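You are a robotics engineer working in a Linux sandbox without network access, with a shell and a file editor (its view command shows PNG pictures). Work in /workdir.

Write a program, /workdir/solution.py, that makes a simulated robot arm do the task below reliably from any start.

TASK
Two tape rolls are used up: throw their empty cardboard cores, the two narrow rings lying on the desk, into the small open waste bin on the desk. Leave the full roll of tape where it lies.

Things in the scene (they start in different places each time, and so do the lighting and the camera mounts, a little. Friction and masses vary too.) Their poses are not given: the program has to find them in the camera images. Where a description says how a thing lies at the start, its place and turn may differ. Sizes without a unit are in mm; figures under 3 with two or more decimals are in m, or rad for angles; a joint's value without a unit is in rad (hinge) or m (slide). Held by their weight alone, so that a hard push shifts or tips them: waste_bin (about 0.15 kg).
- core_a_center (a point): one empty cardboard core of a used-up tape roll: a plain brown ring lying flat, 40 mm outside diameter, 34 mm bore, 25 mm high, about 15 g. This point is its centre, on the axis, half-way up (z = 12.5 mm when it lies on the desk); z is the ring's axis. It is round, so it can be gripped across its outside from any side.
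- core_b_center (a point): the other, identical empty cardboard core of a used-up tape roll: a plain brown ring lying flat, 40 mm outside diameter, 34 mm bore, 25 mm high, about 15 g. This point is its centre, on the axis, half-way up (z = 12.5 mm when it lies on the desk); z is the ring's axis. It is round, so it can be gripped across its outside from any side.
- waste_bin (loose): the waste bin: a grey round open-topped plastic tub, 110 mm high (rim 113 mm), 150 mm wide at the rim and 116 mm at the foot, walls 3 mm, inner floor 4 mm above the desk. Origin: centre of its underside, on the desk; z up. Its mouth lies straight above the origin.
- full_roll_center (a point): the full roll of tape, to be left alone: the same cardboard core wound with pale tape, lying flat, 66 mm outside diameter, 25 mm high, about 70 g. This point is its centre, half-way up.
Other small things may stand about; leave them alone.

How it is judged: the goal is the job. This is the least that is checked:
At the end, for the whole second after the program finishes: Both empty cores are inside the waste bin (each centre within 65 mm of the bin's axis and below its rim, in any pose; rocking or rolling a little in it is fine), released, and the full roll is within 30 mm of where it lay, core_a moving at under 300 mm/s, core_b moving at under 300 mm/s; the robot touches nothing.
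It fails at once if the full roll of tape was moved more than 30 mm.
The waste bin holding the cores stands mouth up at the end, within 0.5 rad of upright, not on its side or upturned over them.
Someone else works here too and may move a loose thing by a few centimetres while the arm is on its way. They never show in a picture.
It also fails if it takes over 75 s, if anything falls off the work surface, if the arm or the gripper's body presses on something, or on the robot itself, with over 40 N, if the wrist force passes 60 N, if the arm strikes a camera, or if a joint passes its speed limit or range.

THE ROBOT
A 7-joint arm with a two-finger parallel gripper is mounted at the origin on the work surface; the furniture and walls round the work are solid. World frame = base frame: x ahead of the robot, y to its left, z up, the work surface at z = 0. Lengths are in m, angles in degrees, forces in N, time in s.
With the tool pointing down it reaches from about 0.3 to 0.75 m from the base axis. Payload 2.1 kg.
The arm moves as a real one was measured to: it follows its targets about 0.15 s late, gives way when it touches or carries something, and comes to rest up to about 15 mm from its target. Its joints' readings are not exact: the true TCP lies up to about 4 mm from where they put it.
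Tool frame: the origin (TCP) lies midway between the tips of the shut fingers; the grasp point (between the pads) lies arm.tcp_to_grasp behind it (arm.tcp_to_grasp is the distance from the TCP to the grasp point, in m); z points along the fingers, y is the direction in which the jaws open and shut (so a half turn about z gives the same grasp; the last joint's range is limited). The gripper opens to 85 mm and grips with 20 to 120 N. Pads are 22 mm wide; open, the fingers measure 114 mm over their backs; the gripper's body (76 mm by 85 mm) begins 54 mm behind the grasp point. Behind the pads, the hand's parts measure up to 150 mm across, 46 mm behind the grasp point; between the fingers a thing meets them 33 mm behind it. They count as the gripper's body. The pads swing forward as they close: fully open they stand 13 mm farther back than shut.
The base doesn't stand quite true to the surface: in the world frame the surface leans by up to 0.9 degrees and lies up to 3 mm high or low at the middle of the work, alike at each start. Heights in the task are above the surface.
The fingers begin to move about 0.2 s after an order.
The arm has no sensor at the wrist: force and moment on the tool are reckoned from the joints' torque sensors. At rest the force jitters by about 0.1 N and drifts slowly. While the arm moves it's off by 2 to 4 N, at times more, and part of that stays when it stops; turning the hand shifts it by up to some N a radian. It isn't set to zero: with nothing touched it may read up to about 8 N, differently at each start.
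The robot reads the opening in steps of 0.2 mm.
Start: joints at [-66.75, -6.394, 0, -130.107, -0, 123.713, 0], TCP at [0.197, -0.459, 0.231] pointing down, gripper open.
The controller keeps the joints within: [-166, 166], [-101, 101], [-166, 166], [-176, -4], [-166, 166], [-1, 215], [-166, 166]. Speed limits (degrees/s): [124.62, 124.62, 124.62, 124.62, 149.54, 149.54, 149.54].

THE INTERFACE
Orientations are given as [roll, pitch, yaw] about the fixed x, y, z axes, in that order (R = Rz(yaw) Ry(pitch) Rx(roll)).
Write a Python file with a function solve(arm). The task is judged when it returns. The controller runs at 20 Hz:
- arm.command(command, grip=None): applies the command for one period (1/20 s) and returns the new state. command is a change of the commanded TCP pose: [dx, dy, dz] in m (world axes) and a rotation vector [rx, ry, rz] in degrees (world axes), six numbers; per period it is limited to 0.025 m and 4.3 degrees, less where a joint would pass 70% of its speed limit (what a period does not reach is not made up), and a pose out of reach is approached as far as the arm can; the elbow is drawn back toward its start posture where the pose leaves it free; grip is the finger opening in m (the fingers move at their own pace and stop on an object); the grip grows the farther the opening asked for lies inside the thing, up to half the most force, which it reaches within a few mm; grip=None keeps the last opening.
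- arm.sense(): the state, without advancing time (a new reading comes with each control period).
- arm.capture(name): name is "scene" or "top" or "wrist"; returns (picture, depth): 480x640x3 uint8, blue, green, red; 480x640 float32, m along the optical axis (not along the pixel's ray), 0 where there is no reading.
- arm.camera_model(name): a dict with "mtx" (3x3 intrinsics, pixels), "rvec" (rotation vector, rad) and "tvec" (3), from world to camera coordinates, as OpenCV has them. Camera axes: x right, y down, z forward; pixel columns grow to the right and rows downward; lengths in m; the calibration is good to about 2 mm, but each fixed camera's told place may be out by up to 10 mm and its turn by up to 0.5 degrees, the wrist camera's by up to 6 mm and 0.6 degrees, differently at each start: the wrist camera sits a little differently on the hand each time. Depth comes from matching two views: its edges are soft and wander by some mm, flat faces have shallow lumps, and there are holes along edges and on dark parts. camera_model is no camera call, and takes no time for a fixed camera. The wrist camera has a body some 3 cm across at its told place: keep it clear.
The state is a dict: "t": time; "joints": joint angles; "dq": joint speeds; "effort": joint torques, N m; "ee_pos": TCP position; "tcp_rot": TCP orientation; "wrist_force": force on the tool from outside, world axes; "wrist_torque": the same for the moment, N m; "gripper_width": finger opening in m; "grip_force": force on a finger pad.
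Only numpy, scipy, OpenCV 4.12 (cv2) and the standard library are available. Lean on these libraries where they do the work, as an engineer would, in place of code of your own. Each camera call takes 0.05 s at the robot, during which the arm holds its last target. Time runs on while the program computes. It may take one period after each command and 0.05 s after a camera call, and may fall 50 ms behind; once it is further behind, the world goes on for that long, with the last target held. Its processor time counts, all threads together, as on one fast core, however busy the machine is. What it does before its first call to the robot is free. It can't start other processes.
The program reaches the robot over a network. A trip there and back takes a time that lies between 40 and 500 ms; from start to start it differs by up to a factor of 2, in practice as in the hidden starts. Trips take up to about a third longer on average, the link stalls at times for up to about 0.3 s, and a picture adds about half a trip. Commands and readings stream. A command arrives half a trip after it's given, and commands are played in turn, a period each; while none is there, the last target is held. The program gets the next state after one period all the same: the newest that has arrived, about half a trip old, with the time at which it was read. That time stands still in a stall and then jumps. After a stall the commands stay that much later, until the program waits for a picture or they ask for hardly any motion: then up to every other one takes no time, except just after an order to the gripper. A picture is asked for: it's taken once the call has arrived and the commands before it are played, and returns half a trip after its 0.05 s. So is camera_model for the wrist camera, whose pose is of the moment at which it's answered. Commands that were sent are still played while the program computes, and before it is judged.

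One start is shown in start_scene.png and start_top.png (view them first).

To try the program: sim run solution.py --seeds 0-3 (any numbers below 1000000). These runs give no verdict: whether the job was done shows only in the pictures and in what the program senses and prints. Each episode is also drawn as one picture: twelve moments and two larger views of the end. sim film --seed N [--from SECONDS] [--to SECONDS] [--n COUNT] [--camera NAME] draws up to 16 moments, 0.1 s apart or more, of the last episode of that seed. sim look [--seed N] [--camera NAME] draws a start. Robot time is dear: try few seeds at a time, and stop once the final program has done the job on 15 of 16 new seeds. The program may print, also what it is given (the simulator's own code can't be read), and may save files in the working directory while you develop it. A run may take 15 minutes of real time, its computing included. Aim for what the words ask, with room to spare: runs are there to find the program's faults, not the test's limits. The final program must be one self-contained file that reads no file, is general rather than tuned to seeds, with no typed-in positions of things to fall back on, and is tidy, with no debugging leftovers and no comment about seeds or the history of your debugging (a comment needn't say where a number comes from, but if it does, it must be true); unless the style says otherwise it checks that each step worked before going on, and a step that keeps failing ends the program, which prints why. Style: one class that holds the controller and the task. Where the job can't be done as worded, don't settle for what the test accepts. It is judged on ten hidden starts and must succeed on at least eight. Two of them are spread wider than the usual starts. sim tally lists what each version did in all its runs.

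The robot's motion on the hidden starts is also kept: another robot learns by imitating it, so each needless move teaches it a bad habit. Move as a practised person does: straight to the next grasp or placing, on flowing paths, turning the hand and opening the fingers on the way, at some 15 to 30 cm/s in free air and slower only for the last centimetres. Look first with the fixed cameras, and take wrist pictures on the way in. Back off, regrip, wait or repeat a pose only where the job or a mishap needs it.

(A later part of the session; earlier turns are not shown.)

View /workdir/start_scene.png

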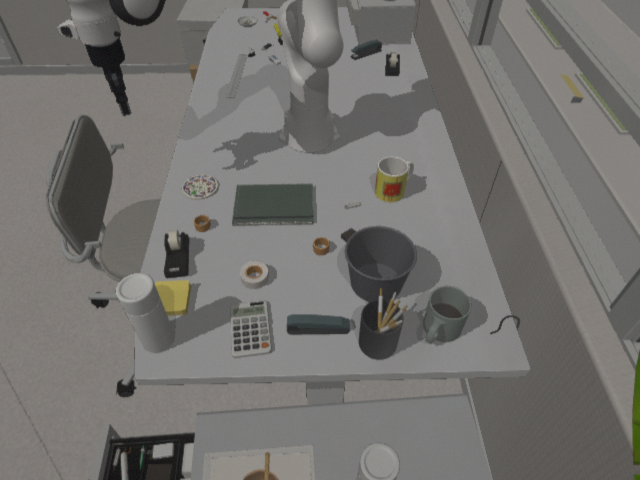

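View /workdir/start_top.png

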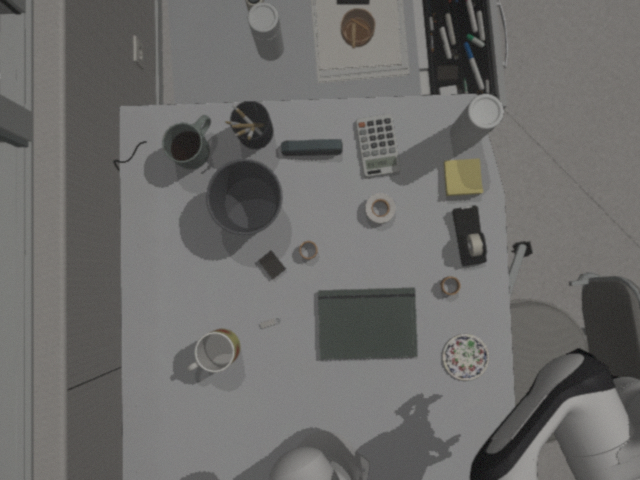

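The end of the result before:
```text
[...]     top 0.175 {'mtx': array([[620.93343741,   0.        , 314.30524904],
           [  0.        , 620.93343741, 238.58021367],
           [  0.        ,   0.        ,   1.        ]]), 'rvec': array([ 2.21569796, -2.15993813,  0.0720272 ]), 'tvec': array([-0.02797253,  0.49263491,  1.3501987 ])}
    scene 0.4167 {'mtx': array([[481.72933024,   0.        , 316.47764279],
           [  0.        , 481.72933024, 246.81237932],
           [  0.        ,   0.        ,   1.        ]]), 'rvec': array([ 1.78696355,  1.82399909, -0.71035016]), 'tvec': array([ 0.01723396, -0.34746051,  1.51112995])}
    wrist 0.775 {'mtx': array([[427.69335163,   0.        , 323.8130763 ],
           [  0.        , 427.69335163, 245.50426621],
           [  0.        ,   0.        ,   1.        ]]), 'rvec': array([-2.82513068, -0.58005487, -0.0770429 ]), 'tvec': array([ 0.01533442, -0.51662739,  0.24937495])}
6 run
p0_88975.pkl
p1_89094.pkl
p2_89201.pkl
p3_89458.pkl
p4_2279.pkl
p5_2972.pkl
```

```bash
cd /workdir; cat > v.py <<'E'
import pickle,glob,cv2,numpy as np
from scipy.spatial.transform import Rotation as Ro
np.set_printoptions(precision=4,suppress=True)
def cloud(d,m):
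    R=cv2.Rodrigues(m['rvec'])[0];K=m['mtx']
    v,u=np.mgrid[:480,:640]
    p=np.stack([(u-K[0,2])/K[0,0]*d,(v-K[1,2])/K[1,1]*d,d],-1)
    return (p-m['tvec'])@R
if __name__=='__main__':
  rows=[]
  for f in sorted(glob.glob('data/p*.pkl'))[:2]:
    d=pickle.load(open(f,'rb'));row=[]
    for n in('top','scene','wrist'):
        im,dep,m=d[n];P=cloud(dep,m)
        R=cv2.Rodrigues(m['rvec'])[0];print(n,-R.T@m['tvec'])
        if n=='wrist':
            Rt=Ro.from_euler('xyz',d['s']['tcp_rot'],degrees=True).as_matrix()
            print(Rt.T@(-R.T@m['tvec']-d['s']['ee_pos']));print(Rt.T@R.T)
            continue
        h=cv2.applyColorMap(np.clip((P[...,2]+.015)/.06*255,0,255).astype('u1'),cv2.COLORMAP_TURBO);h[dep==0]=0
        sl=np.s_[80:400,100:520]
        row+=[np.vstack([cv2.resize(x[sl],None,fx=2.2,fy=2.2,interpolation=0) for x in(im,h)])]
    rows.append(np.hstack(row))
  cv2.imwrite('m.png',rows[0])
E
python3 v.py
```

View /workdir/m.png

```text
top [0.422  0.0017 1.3448]
scene [1.2565 0.0239 0.8967]
wrist [ 0.157  -0.4054  0.3747]
[-0.0654  0.0158 -0.1435]
[[ 0.0007  0.9658  0.2594]
 [-1.      0.0008 -0.0002]
 [-0.0004 -0.2594  0.9658]]
top [ 0.4085 -0.0053  1.3832]
scene [1.2398 0.0017 0.8771]
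wrist [ 0.157  -0.4054  0.3747]
[-0.0654  0.0158 -0.1435]
[[ 0.0007  0.9658  0.2594]
 [-1.      0.0008 -0.0002]
 [-0.0004 -0.2594  0.9658]]
```

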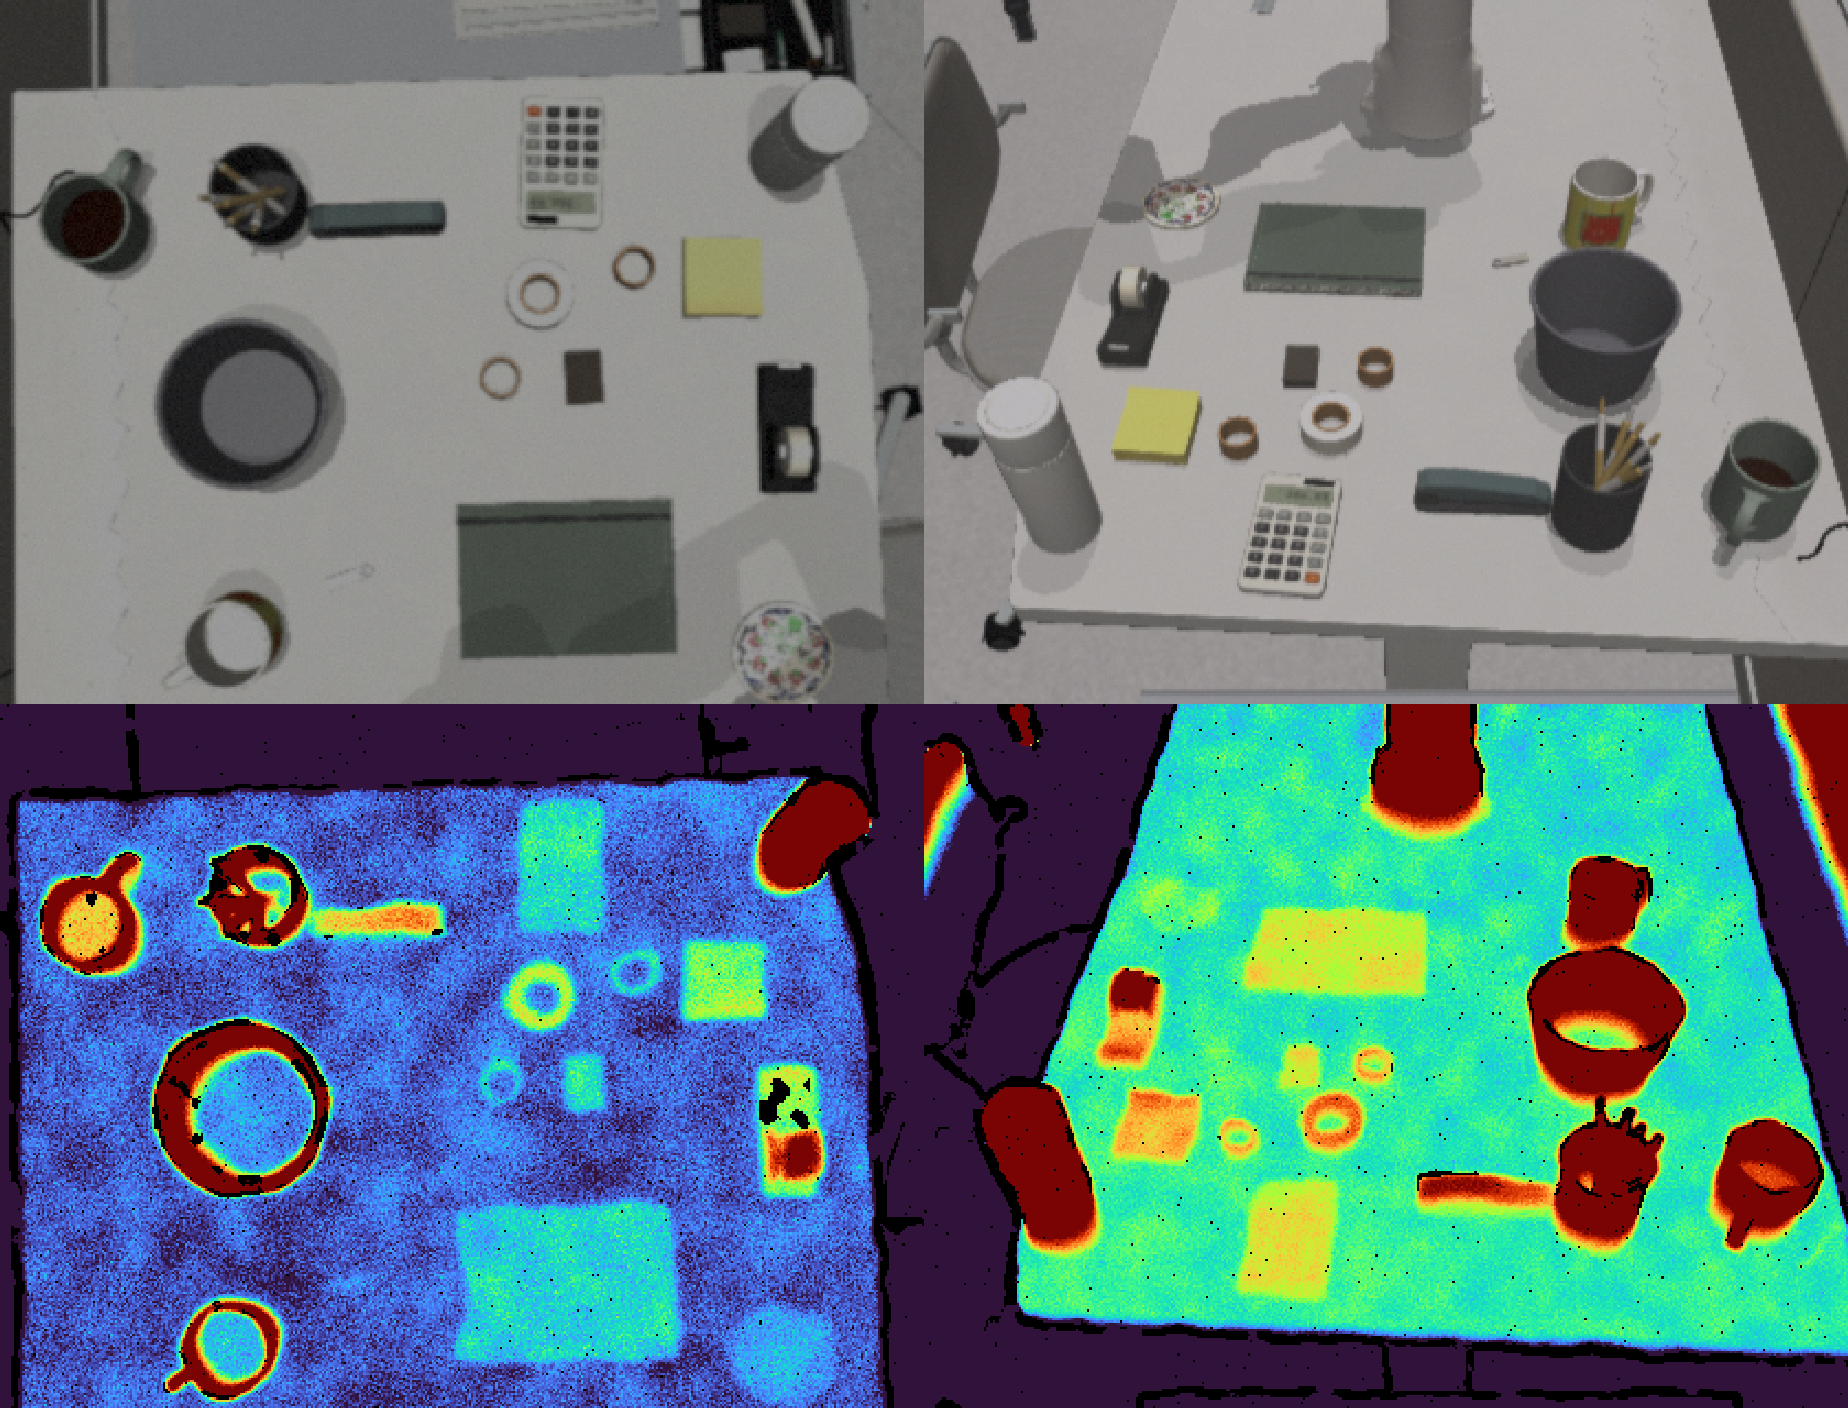

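```bash
cd /workdir; cat > v2.py <<'E'
from v import *
ims=[];hs=[]
for f in sorted(glob.glob('data/p*.pkl')):
    d=pickle.load(open(f,'rb'))
    im,dep,m=d['wrist']
    ims.append(np.vstack([(255*(im[280:]/255.)**.5).astype('u1'),cv2.applyColorMap(np.clip((dep[280:]-.05)/.15*255,0,255).astype('u1'),cv2.COLORMAP_TURBO)*(dep[280:,:,None]>0)]))
    im,dep,m=d['top'];P=cloud(dep,m)
    ok=(dep>0)&(P[...,0]>.2)&(P[...,0]<.8)&(abs(P[...,1])<.42)
    H=np.zeros((300,420));np.maximum.at(H,(((.8-P[ok][:,0])*500).astype(int),((.42-P[ok][:,1])*500).astype(int)),P[ok][:,2])
    hs.append(cv2.applyColorMap(np.clip(H/.3*255,0,255).astype('u1'),cv2.COLORMAP_TURBO))
    print(f,H[:120,:200].max(),H[:120,300:].max(),H[120:200,300:].max())
a=np.vstack([np.hstack(ims[:3]),np.hstack(ims[3:6])])
b=np.vstack([np.hstack(hs[:3]),np.hstack(hs[3:6])])
cv2.imwrite('m.png',np.vstack([a,np.pad(b,((0,0),(0,660),(0,0)))]))
E
python3 v2.py
```

View /workdir/m.png

```text
data/p0_88975.pkl 0.10521775351523027 0.1835730621853822 0.06343929526024247
data/p1_89094.pkl 0.12006308325471522 0.20098190056174264 0.07616815183065241
data/p2_89201.pkl 0.11115593167000608 0.18793500729039167 0.06959236640307276
data/p3_89458.pkl 0.11870312067407832 0.1998364397259709 0.0765425069339308
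data/p4_2279.pkl 0.11029001902180707 0.19212303272989525 0.07095390613896015
data/p5_2972.pkl 0.11657106218687653 0.2014169718065162 0.0793193851216159
```

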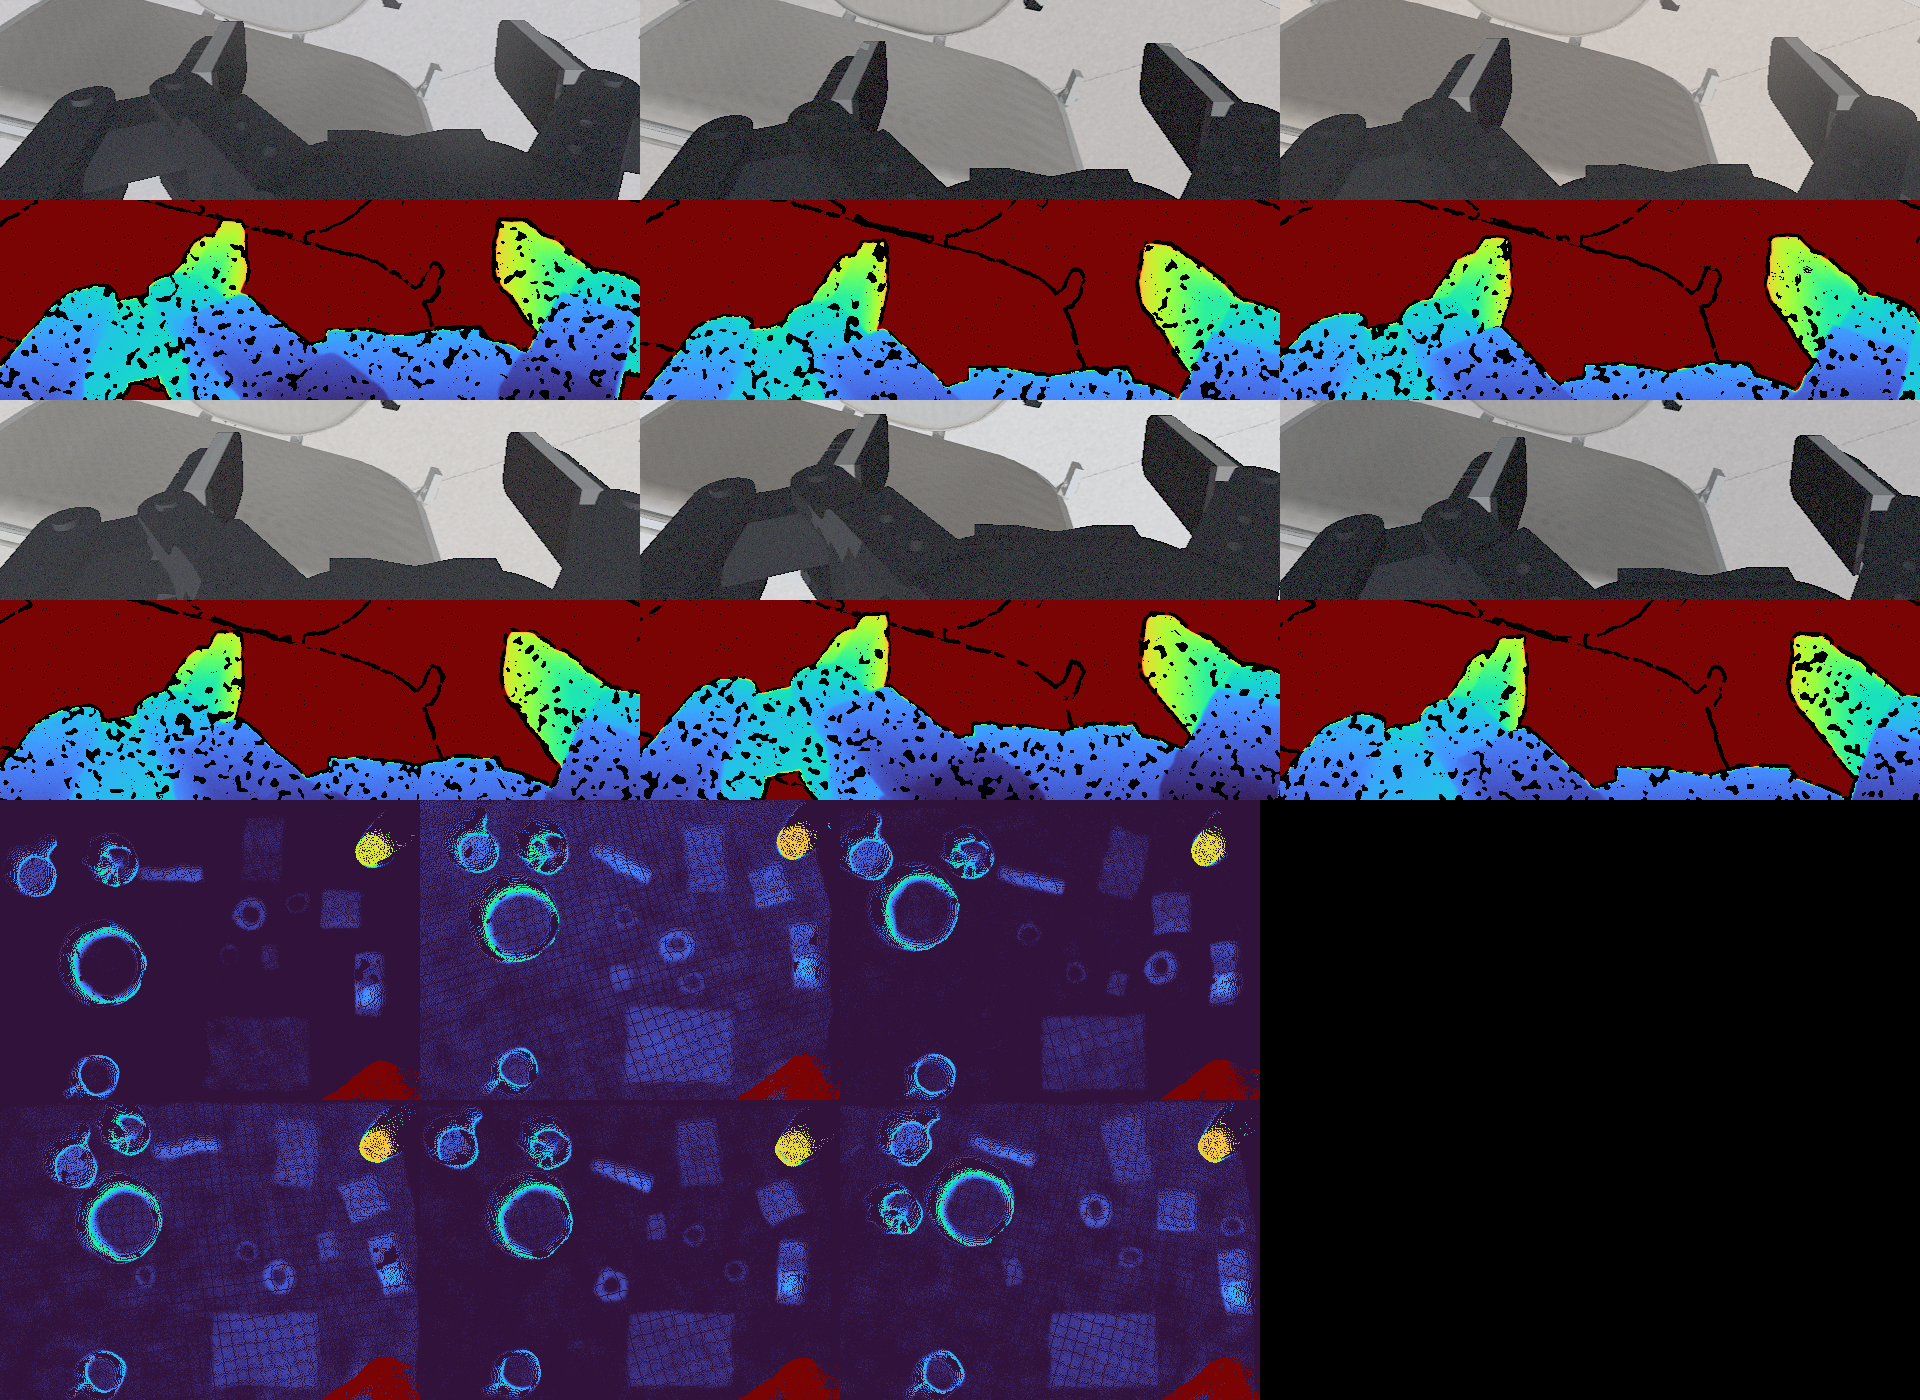

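```bash
cd /workdir; cat > v3.py <<'E'
from v import *
ims=[]
for f in sorted(glob.glob('data/p*.pkl')):
    d=pickle.load(open(f,'rb'))
    im,dep,m=d['wrist']
    Rt=Ro.from_euler('xyz',d['s']['tcp_rot'],degrees=True).as_matrix()
    P=((cloud(dep,m)-d['s']['ee_pos'])@Rt)[(dep>0)&(dep<.2)]
    o=[]
    for sg in(-1,1):
        q=P[(P[:,1]*sg>0.02)&(P[:,2]>-.045)&(abs(P[:,0])<.03)]
        tip=np.percentile(q[:,2],99); q=q[q[:,2]>tip-.02]
        o.append([*np.percentile(q[:,0],[2,10,98]),np.percentile(q[:,1]*sg,25)*sg,tip])
    print(np.array(o).ravel()*1000)
    I=np.zeros((300,900),'u1')
    for a,b,off in((1,2,300),(0,2,750)):
        q=P[P[:,2]>-.06];u=(q[:,a]*4000+off).astype(int).clip(0,899);v=(q[:,b]*4000+280).astype(int).clip(0,299);I[v,u]=255
        I[:,off]=100
    I[280]=100
    ims.append(I)
cv2.imwrite('m.png',np.hstack([np.vstack(ims[:3]),np.vstack(ims[3:6])]))
E
python3 v3.py
cat > probe2.py <<'E'
import numpy as np, pickle
def solve(arm):
    log=[];d={}
    s=arm.sense();p=s['ee_pos'].copy();yaw=s['tcp_rot'][2]
    d['m0']=arm.camera_model('wrist');d['s0']=arm.sense()
    def go(q,y,T,hold=0,grip=None):
        nonlocal p,yaw
        p0,y0=p.copy(),yaw;n=int(T*20)
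        for i in range(1,n+1+hold):
            u=min(i/n,1);u=u*u*(3-2*u)
            pn=p0+(np.array(q)-p0)*u;yn=y0+(y-y0)*u
            s=arm.command([*(pn-p),0,0,yn-yaw],grip);p,yaw=pn,yn
            log.append((p.copy(),yaw,s))
    def look(k):
        a=arm.sense();im,dep=arm.capture('wrist');b=arm.sense();m=arm.camera_model('wrist');c=arm.sense()
        d[k]=(im,dep,m,a,b,c);print(k,p,[(x['t'],x['ee_pos'].round(4)) for x in(a,b,c)])
    go([.42,-.08,.10],-20,2.6);look('a')
    go([.42,-.08,.06],-20,.7,15,.07);look('b')
    go([.42,-.08,.17],-20,.7,0,.04)
    go([.53,.26,.16],0,2,0);look('c')
    go([.53,.26,.16],0,.1,20,0.085);
    for n in('top','scene'): d[n]=(*arm.capture(n),arm.camera_model(n))
    d['log']=log
    pickle.dump(d,open('data/motion.pkl','wb'))
    for P,y,s in log[::2]: print(round(s['t'],2),P.round(3),((s['ee_pos']-P)*1000).round(1),round(y,1),s['tcp_rot'].round(1),s['wrist_force'].round(1),round(s['gripper_width'],4))
E
sim run probe2.py --seeds 3
```

View /workdir/m.png

```text
[ -9.2286  -5.5625  28.8743 -47.5386  10.7826 -10.6589  -8.9546  25.8645
  43.9282   7.357 ]
[ -2.3479   0.6015  27.4655 -47.0105   6.4821  -5.8904  -3.9143  28.0078
  42.5243   0.6559]
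[ -5.4553  -2.7066  27.5703 -42.6202   5.299   -4.9011  -3.2796  28.5303
  49.3786   6.2321]
[ -6.9911  -4.6488  25.6679 -46.6526   3.4917  -4.2951  -1.9114  28.8339
  48.3426  10.6195]
[-12.3556 -10.0708  28.4121 -46.6921   6.4931  -9.1755  -5.5426  29.0781
  44.4625  12.4677]
[ -8.5091  -6.1964  27.4682 -47.0921   0.2093  -2.3167   1.8128  29.006
  45.3272   8.7639]
seed 3: ran (11.43 s)
  peaks (forces smoothed over 0.04 s; joint_speed as a share of its limit): {'wrist_N': 1.88, 'joint_speed': 0.31}; upsets: ['core_a was moved 25 mm at 4.0 s']
  printed:
    a [ 0.42 -0.08  0.1 ] [(2.6917, array([ 0.404 , -0.0936,  0.1077])), (3.0083, array([ 0.4147, -0.0769,  0.101 ])), (3.1833, array([ 0.415 , -0.0779,  0.1009]))]
    b [ 0.42 -0.08  0.06] [(4.6333, array([ 0.416 , -0.0783,  0.0594])), (4.95, array([ 0.416 , -0.0784,  0.0594])), (5.125, array([ 0.416 , -0.0783,  0.0593]))]
    c [0.53 0.26 0.16] [(7.825, array([0.5186, 0.2396, 0.1619])), (8.1417, array([0.5282, 0.2631, 0.1593])), (8.3167, array([0.5293, 0.262 , 0.1592]))]
    0.14 [ 0.198 -0.459  0.231] [-0.2 -0.4  0.1] -66.7 [180.    0.  -66.7] [1.  0.9 1.9] 0.0855
    0.24 [ 0.199 -0.456  0.23 ] [-2.1 -3.6  1.3] -66.3 [180.    0.  -66.7] [0.9 1.1 2.1] 0.0855
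    0.34 [ 0.203 -0.449  0.228] [-5.8 -9.8  3.4] -65.5 [-180.     0.   -66.7] [1.1 1.1 2.1] 0.0855
    0.44 [ 0.208 -0.44   0.225] [-11.  -18.7   6.4] -64.4 [180.    0.  -66.7] [1.2 0.9 2. ] 0.0855
    0.54 [ 0.215 -0.429  0.221] [-16.9 -28.7   9.3] -63.0 [180.    0.2 -66.6] [ 1.2 -0.3  2.2] 0.0855
    0.64 [ 0.223 -0.415  0.216] [-21.6 -37.6  10.9] -61.4 [180.    0.6 -66. ] [ 0.4 -0.2  0.7] 0.0855
    0.74 [ 0.232 -0.4    0.211] [-24.9 -45.   11.4] -59.4 [179.9   1.2 -65. ] [ 1.8  0.  -0.3] 0.0855
    0.84 [ 0.242 -0.383  0.205] [-28.  -51.1  12.4] -57.3 [179.8   1.8 -63.7] [ 0.6 -0.7 -0. ] 0.0855
    0.94 [ 0.253 -0.364  0.198] [-30.9 -56.7  14.1] -55.0 [179.7   2.1 -62.1] [ 1.  -0.2  0.5] 0.0855
    1.04 [ 0.265 -0.344  0.191] [-33.7 -61.3  16.1] -52.6 [179.5   2.3 -60.2] [ 1.1 -1.2  0.2] 0.0855
    1.14 [ 0.277 -0.324  0.184] [-36.1 -64.7  17.7] -50.0 [179.4   2.4 -58.2] [ 1.3  0.9 -0.3] 0.0855
    1.24 [ 0.289 -0.302  0.177] [-37.7 -67.   18.7] -47.4 [179.4   2.4 -55.9] [0.8 1.  2. ] 0.0855
    1.34 [ 0.302 -0.281  0.169] [-38.8 -68.6  19.4] -44.7 [179.4   2.4 -53.5] [ 0.4 -1.5  0.4] 0.0855
    1.44 [ 0.315 -0.259  0.162] [-39.6 -69.4  19.8] -42.0 [179.5   2.4 -50.9] [ 0.6 -0.4  0.5] 0.0855
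    1.54 [ 0.328 -0.237  0.154] [-40.  -69.5  19.9] -39.3 [179.5   2.4 -48.2] [ 0.7 -0.7 -1.2] 0.0855
    1.64 [ 0.34  -0.216  0.147] [-40.  -68.8  19.9] -36.7 [179.6   2.3 -45.4] [ 0.2  1.  -0.1] 0.0855
    1.74 [ 0.353 -0.195  0.14 ] [-39.6 -67.4  19.6] -34.2 [179.6   2.2 -42.5] [ 0.8 -0.6 -0. ] 0.0855
    1.84 [ 0.364 -0.175  0.133] [-39.  -65.2  19.4] -31.7 [179.6   2.1 -39.7] [ 2.1 -0.6 -0.2] 0.0855
    1.94 [ 0.375 -0.156  0.126] [-38.5 -62.1  19.9] -29.4 [179.6   1.8 -37. ] [ 1.2 -0.5  0.3] 0.0855
    2.04 [ 0.385 -0.139  0.12 ] [-37.9 -58.2  21. ] -27.3 [179.4   1.5 -34.4] [ 0.5 -0.2 -0.2] 0.0855
    2.14 [ 0.394 -0.124  0.115] [-36.7 -53.9  21.5] -25.4 [179.3   1.2 -31.9] [-0.2 -0.2  0.7] 0.0855
    2.24 [ 0.402 -0.11   0.11 ] [-34.5 -48.9  20.8] -23.7 [179.2   1.  -29.6] [-0.5  1.4  0.9] 0.0855
    2.34 [ 0.409 -0.099  0.106] [-31.6 -42.8  18.3] -22.3 [179.3   0.8 -27.4] [0.7 0.8 0.1] 0.0855
    2.44 [ 0.414 -0.09   0.103] [-28.7 -35.6  14.9] -21.2 [179.5   0.7 -25.6] [ 0.3  0.1 -1.5] 0.0855
    2.54 [ 0.418 -0.084  0.101] [-24.5 -27.4  11.9] -20.4 [179.8   0.6 -23.9] [0.6 0.3 0.9] 0.0855
    2.64 [ 0.42 -0.08  0.1 ] [-19.  -18.4   9.2] -20.1 [-179.9    0.6  -22.6] [ 0.2  0.8 -0.4] 0.0855
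    3.23 [ 0.42  -0.08   0.099] [-5.   1.8  1.5] -20.0 [-179.6    0.8  -19.9] [ 1.  -0.7  0. ] 0.0855
    3.33 [ 0.42  -0.08   0.095] [-5.   1.7  5.7] -20.0 [-179.6    0.8  -20. ] [ 0.8 -0.7 -0.1] 0.0855
    3.43 [ 0.42  -0.08   0.088] [-5.   1.8 12.6] -20.0 [-179.6    0.8  -19.9] [ 0.6 -0.8 -0.2] 0.0855
    3.53 [ 0.42 -0.08  0.08] [-5.   1.7 20.9] -20.0 [-179.6    0.8  -19.9] [ 0.7 -0.9  0.2] 0.0855
    3.63 [ 0.42  -0.08   0.072] [-4.9  1.6 27.8] -20.0 [-179.6    0.8  -19.8] [-0.5 -0.7 -1. ] 0.0766
    3.73 [ 0.42  -0.08   0.065] [-4.7  1.5 30.1] -20.0 [-179.7    0.8  -19.8] [-0.1  1.8  0.8] 0.07
    3.83 [ 0.42  -0.08   0.061] [-4.9  1.5 26.1] -20.0 [-179.7    0.9  -19.8] [-0.2  1.   0.3] 0.07
    3.93 [ 0.42 -0.08  0.06] [-5.2  1.6 17.1] -20.0 [-179.6    1.1  -19.8] [ 1.2 -0.5 -0.4] 0.07
    4.03 [ 0.42 -0.08  0.06] [-5.1  1.6  8.4] -20.0 [-179.6    1.2  -19.8] [-0.7  0.6  0.1] 0.07
    4.13 [ 0.42 -0.08  0.06] [-5.   1.6  2.1] -20.0 [-179.5    1.2  -19.8] [-0.2 -0.5  0.1] 0.07
    4.23 [ 0.42 -0.08  0.06] [-4.7  1.7 -0.6] -20.0 [-179.5    1.2  -19.8] [0.  0.5 0.5] 0.07
    4.33 [ 0.42 -0.08  0.06] [-4.3  1.7 -0.6] -20.0 [-179.5    1.1  -19.8] [-0.8  0.6  0.4] 0.07
    4.43 [ 0.42 -0.08  0.06] [-4.   1.8 -0.6] -20.0 [-179.5    1.   -19.8] [-1.3 -0.   1. ] 0.07
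    4.53 [ 0.42 -0.08  0.06] [-4.   1.8 -0.6] -20.0 [-179.5    1.   -19.8] [-1.5 -0.1  1.2] 0.07
    4.63 [ 0.42 -0.08  0.06] [-4.   1.7 -0.6] -20.0 [-179.5    1.   -19.8] [-1.3  0.4  1.4] 0.07
    5.22 [ 0.42  -0.08   0.066] [-4.   1.7 -6.8] -20.0 [-179.6    1.   -19.8] [-1.3  0.8  0.9] 0.07
    5.33 [ 0.42  -0.08   0.082] [ -4.    1.6 -22.5] -20.0 [-179.6    1.   -19.8] [-1.2  0.9  0.9] 0.07
    5.42 [ 0.42  -0.08   0.103] [ -3.9   1.6 -43.9] -20.0 [-179.6    1.   -19.8] [-1.4  0.9  0.7] 0.07
    5.53 [ 0.42  -0.08   0.127] [ -1.8   1.2 -65.9] -20.0 [-179.6    0.8  -19.8] [ 0.5  1.3 -1.7] 0.0676
    5.62 [ 0.42  -0.08   0.148] [  4.3  -0.6 -79.9] -20.0 [-1.796e+02 -1.000e-01 -1.970e+01] [ 0.6  0.2 -2.1] 0.0533
    5.72 [ 0.42  -0.08   0.164] [  9.   -3.2 -78.7] -20.0 [-179.9   -0.6  -19.7] [ 1.  -0.5 -0.4] 0.0404
    5.83 [ 0.42 -0.08  0.17] [ 11.7  -5.4 -59.8] -20.0 [179.7  -0.9 -19.9] [ 1.4  0.7 -1.4] 0.04
    5.92 [ 0.421 -0.078  0.17 ] [ 10.9  -8.4 -32.8] -19.9 [179.4  -1.2 -20.1] [-0.1  1.1  0.6] 0.04
    6.03 [ 0.423 -0.07   0.17 ] [  6.1 -15.  -11. ] -19.4 [179.1  -1.3 -20.2] [-0.4  2.2  0.8] 0.04
    6.12 [ 0.427 -0.059  0.169] [ -0.6 -25.3   0.6] -18.8 [179.   -1.4 -20.3] [-0.9  1.5  1.6] 0.04
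    6.22 [ 0.431 -0.045  0.169] [ -6.5 -38.1   2.6] -17.9 [179.   -1.2 -20.1] [-0.3 -0.6  0.9] 0.04
    6.33 [ 0.437 -0.027  0.168] [-12.1 -50.4   1.8] -16.9 [179.1  -1.  -19.5] [0.1 0.2 0.4] 0.04
    6.42 [ 0.444 -0.007  0.168] [-17.3 -60.6   1.4] -15.7 [179.3  -0.9 -18.5] [ 0.3 -1.8  1.1] 0.04
    6.53 [0.451 0.016 0.167] [-22.1 -68.4   1.5] -14.4 [179.3  -0.8 -17.5] [-0.7  0.2  0.3] 0.04
    6.62 [0.459 0.04  0.166] [-25.2 -74.1   2.4] -13.0 [179.4  -0.9 -16.3] [-0.2  1.5  0.7] 0.04
    6.72 [0.467 0.065 0.166] [-27.2 -78.3   3.5] -11.5 [179.4  -1.  -15.1] [ 0.   0.3 -0.3] 0.04
    6.83 [0.475 0.09  0.165] [-28.8 -81.3   4.2] -10.0 [179.4  -1.  -13.8] [-0.9 -1.2 -0.7] 0.04
    6.92 [0.483 0.115 0.164] [-29.9 -82.6   4.5] -8.5 [179.5  -1.  -12.5] [-1.1 -0.  -0.8] 0.04
    7.03 [0.491 0.14  0.164] [-30.3 -81.9   4.8] -7.0 [179.8  -1.  -11.2] [ 0.4 -0.8 -0.2] 0.04
    7.12 [0.499 0.164 0.163] [-30.2 -79.    5. ] -5.6 [-179.7   -1.    -9.8] [ 0.4 -0.5 -0.8] 0.04
    7.22 [0.506 0.187 0.162] [-29.5 -74.3   5.1] -4.3 [-179.2   -1.1   -8.5] [ 1.4  0.2 -0.4] 0.04
    7.33 [0.513 0.207 0.162] [-27.8 -68.9   5. ] -3.1 [-178.9   -1.2   -7.1] [-0.2  0.2  0.9] 0.04
    7.42 [0.519 0.225 0.161] [-25.2 -62.3   4.6] -2.1 [-178.7   -1.4   -5.8] [-0.3  0.4 -1.2] 0.04
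    7.53 [0.523 0.239 0.161] [-22.5 -54.3   4. ] -1.2 [-178.5   -1.4   -4.4] [0.6 0.4 1.3] 0.04
    7.62 [0.527 0.25  0.16 ] [-19.3 -44.9   3.3] -0.6 [-178.5   -1.4   -3.2] [-0.   1.  -0.2] 0.04
    7.72 [0.529 0.258 0.16 ] [-15.6 -33.6   2.7] -0.1 [-178.4   -1.3   -2.1] [-0.3 -1.1 -0. ] 0.04
    7.83 [0.53 0.26 0.16] [-11.4 -20.4   1.9] 0.0 [-178.4   -1.2   -1.2] [0.3 0.3 0.2] 0.04
    8.42 [0.53 0.26 0.16] [-0.6  1.8 -0.7] 0.0 [-1.786e+02 -5.000e-01  1.000e-01] [-0.1 -0.9 -0.5] 0.04
    8.52 [0.53 0.26 0.16] [-0.7  1.9 -0.7] 0.0 [-1.786e+02 -5.000e-01  1.000e-01] [-0.4 -0.3 -0.9] 0.04
    8.62 [0.53 0.26 0.16] [-0.8  2.  -0.8] 0.0 [-1.786e+02 -5.000e-01  1.000e-01] [-0.3  0.1 -1.1] 0.04
    8.71 [0.53 0.26 0.16] [-0.6  1.8 -0.9] 0.0 [-1.787e+02 -5.000e-01  1.000e-01] [-0.5  0.5 -0.5] 0.0414
    8.82 [0.53 0.26 0.16] [-0.3  1.3 -1.1] 0.0 [-1.788e+02 -6.000e-01  1.000e-01] [-0.4  0.8 -0.7] 0.0568
    8.92 [0.53 0.26 0.16] [-0.1  1.1 -1.2] 0.0 [-1.789e+02 -6.000e-01  1.000e-01] [-0.9  1.2 -0.5] 0.0711
    9.02 [0.53 0.26 0.16] [ 0.2  0.9 -1.3] 0.0 [-1.79e+02 -7.00e-01  1.00e-01] [-0.1  1.2 -0.3] 0.0841
    9.12 [0.53 0.26 0.16] [ 0.5  0.6 -1.4] 0.0 [-1.791e+02 -7.000e-01  1.000e-01] [-0.2  1.3 -0.3] 0.0851
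    9.22 [0.53 0.26 0.16] [ 0.7  0.3 -1.5] 0.0 [-1.792e+02 -8.000e-01  1.000e-01] [-1.2  0.9  0. ] 0.0851
    9.32 [0.53 0.26 0.16] [ 1.   0.  -1.7] 0.0 [-1.793e+02 -8.000e-01  1.000e-01] [-1.3  1.3 -0.1] 0.0851
    9.42 [0.53 0.26 0.16] [ 1.2 -0.2 -1.8] 0.0 [-1.794e+02 -9.000e-01  1.000e-01] [-1.2  0.7 -0.5] 0.0851
seed 3 drawn, picture: /workdir/pics/film_7_3.png
1 run
```

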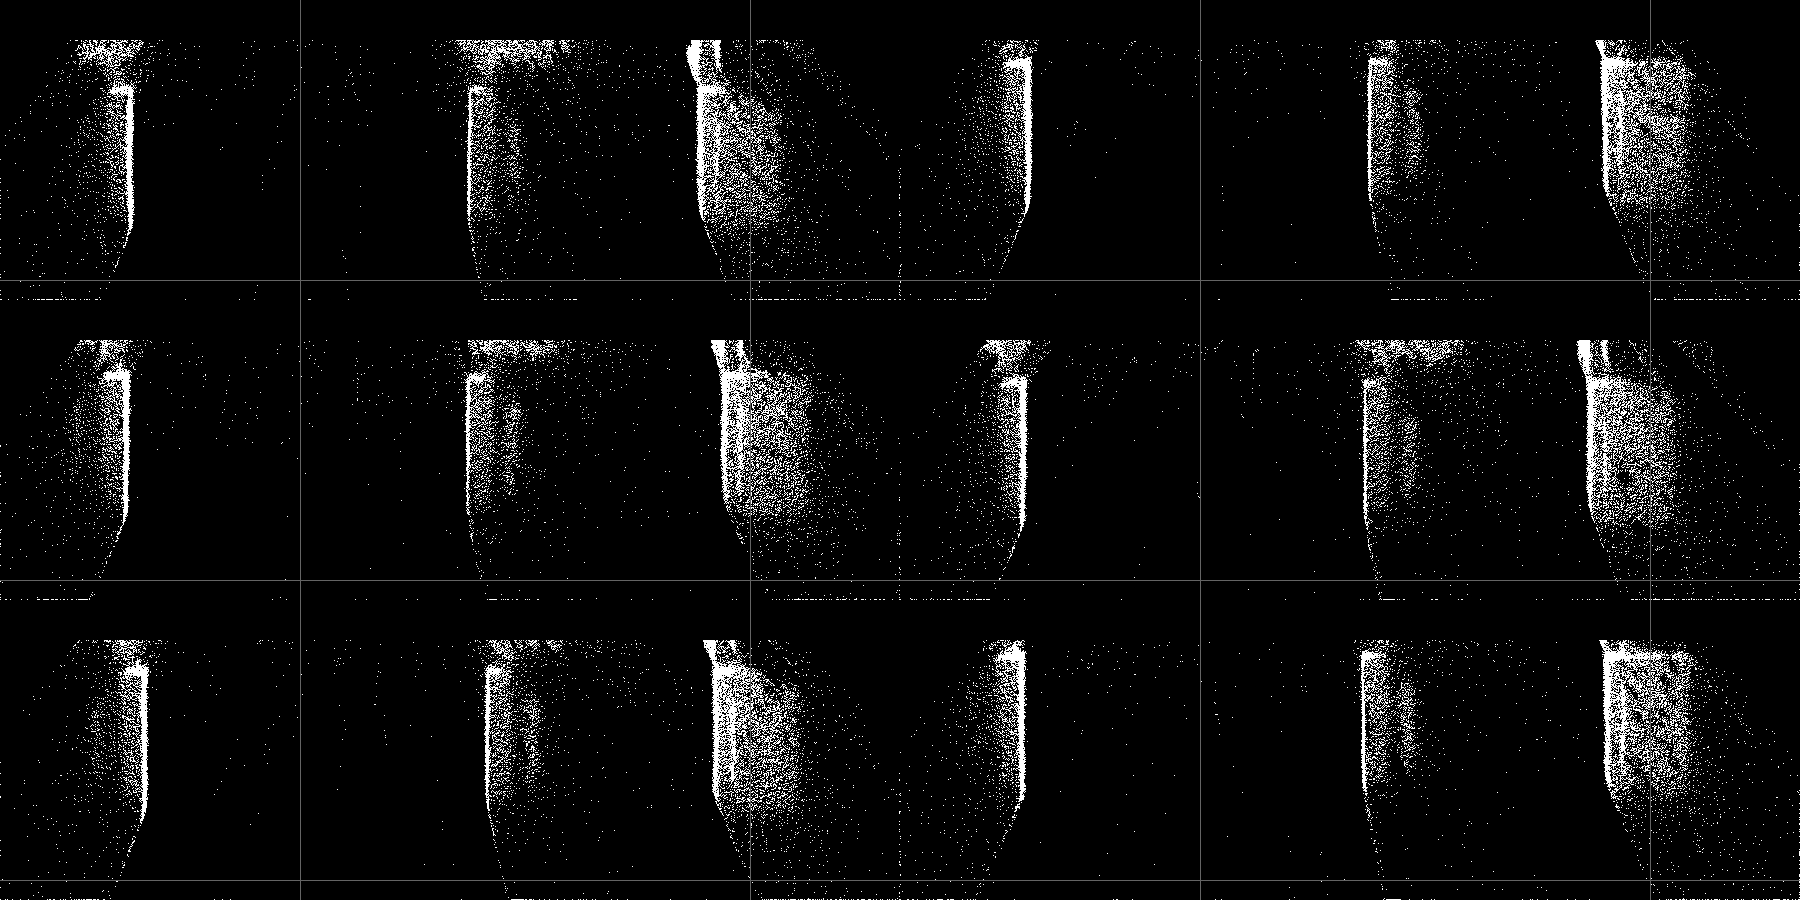

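```bash
cd /workdir; cat > v4.py <<'E'
from v import *
d=pickle.load(open('data/motion.pkl','rb'));c=[]
for k in 'abc':
    im,dep,m=d[k][:3];P=cloud(dep,m)
    h=cv2.applyColorMap(np.clip((P[...,2]+.015)/(.06 if k!='c' else .15)*255,0,255).astype('u1'),cv2.COLORMAP_TURBO);h[dep==0]=0
    c.append(np.vstack([im,h]))
cv2.imwrite('m.png',np.vstack([np.hstack(c),np.hstack([d['top'][0],d['scene'][0],d['top'][0]*0])]))
E
python3 v4.py
```

View /workdir/m.png

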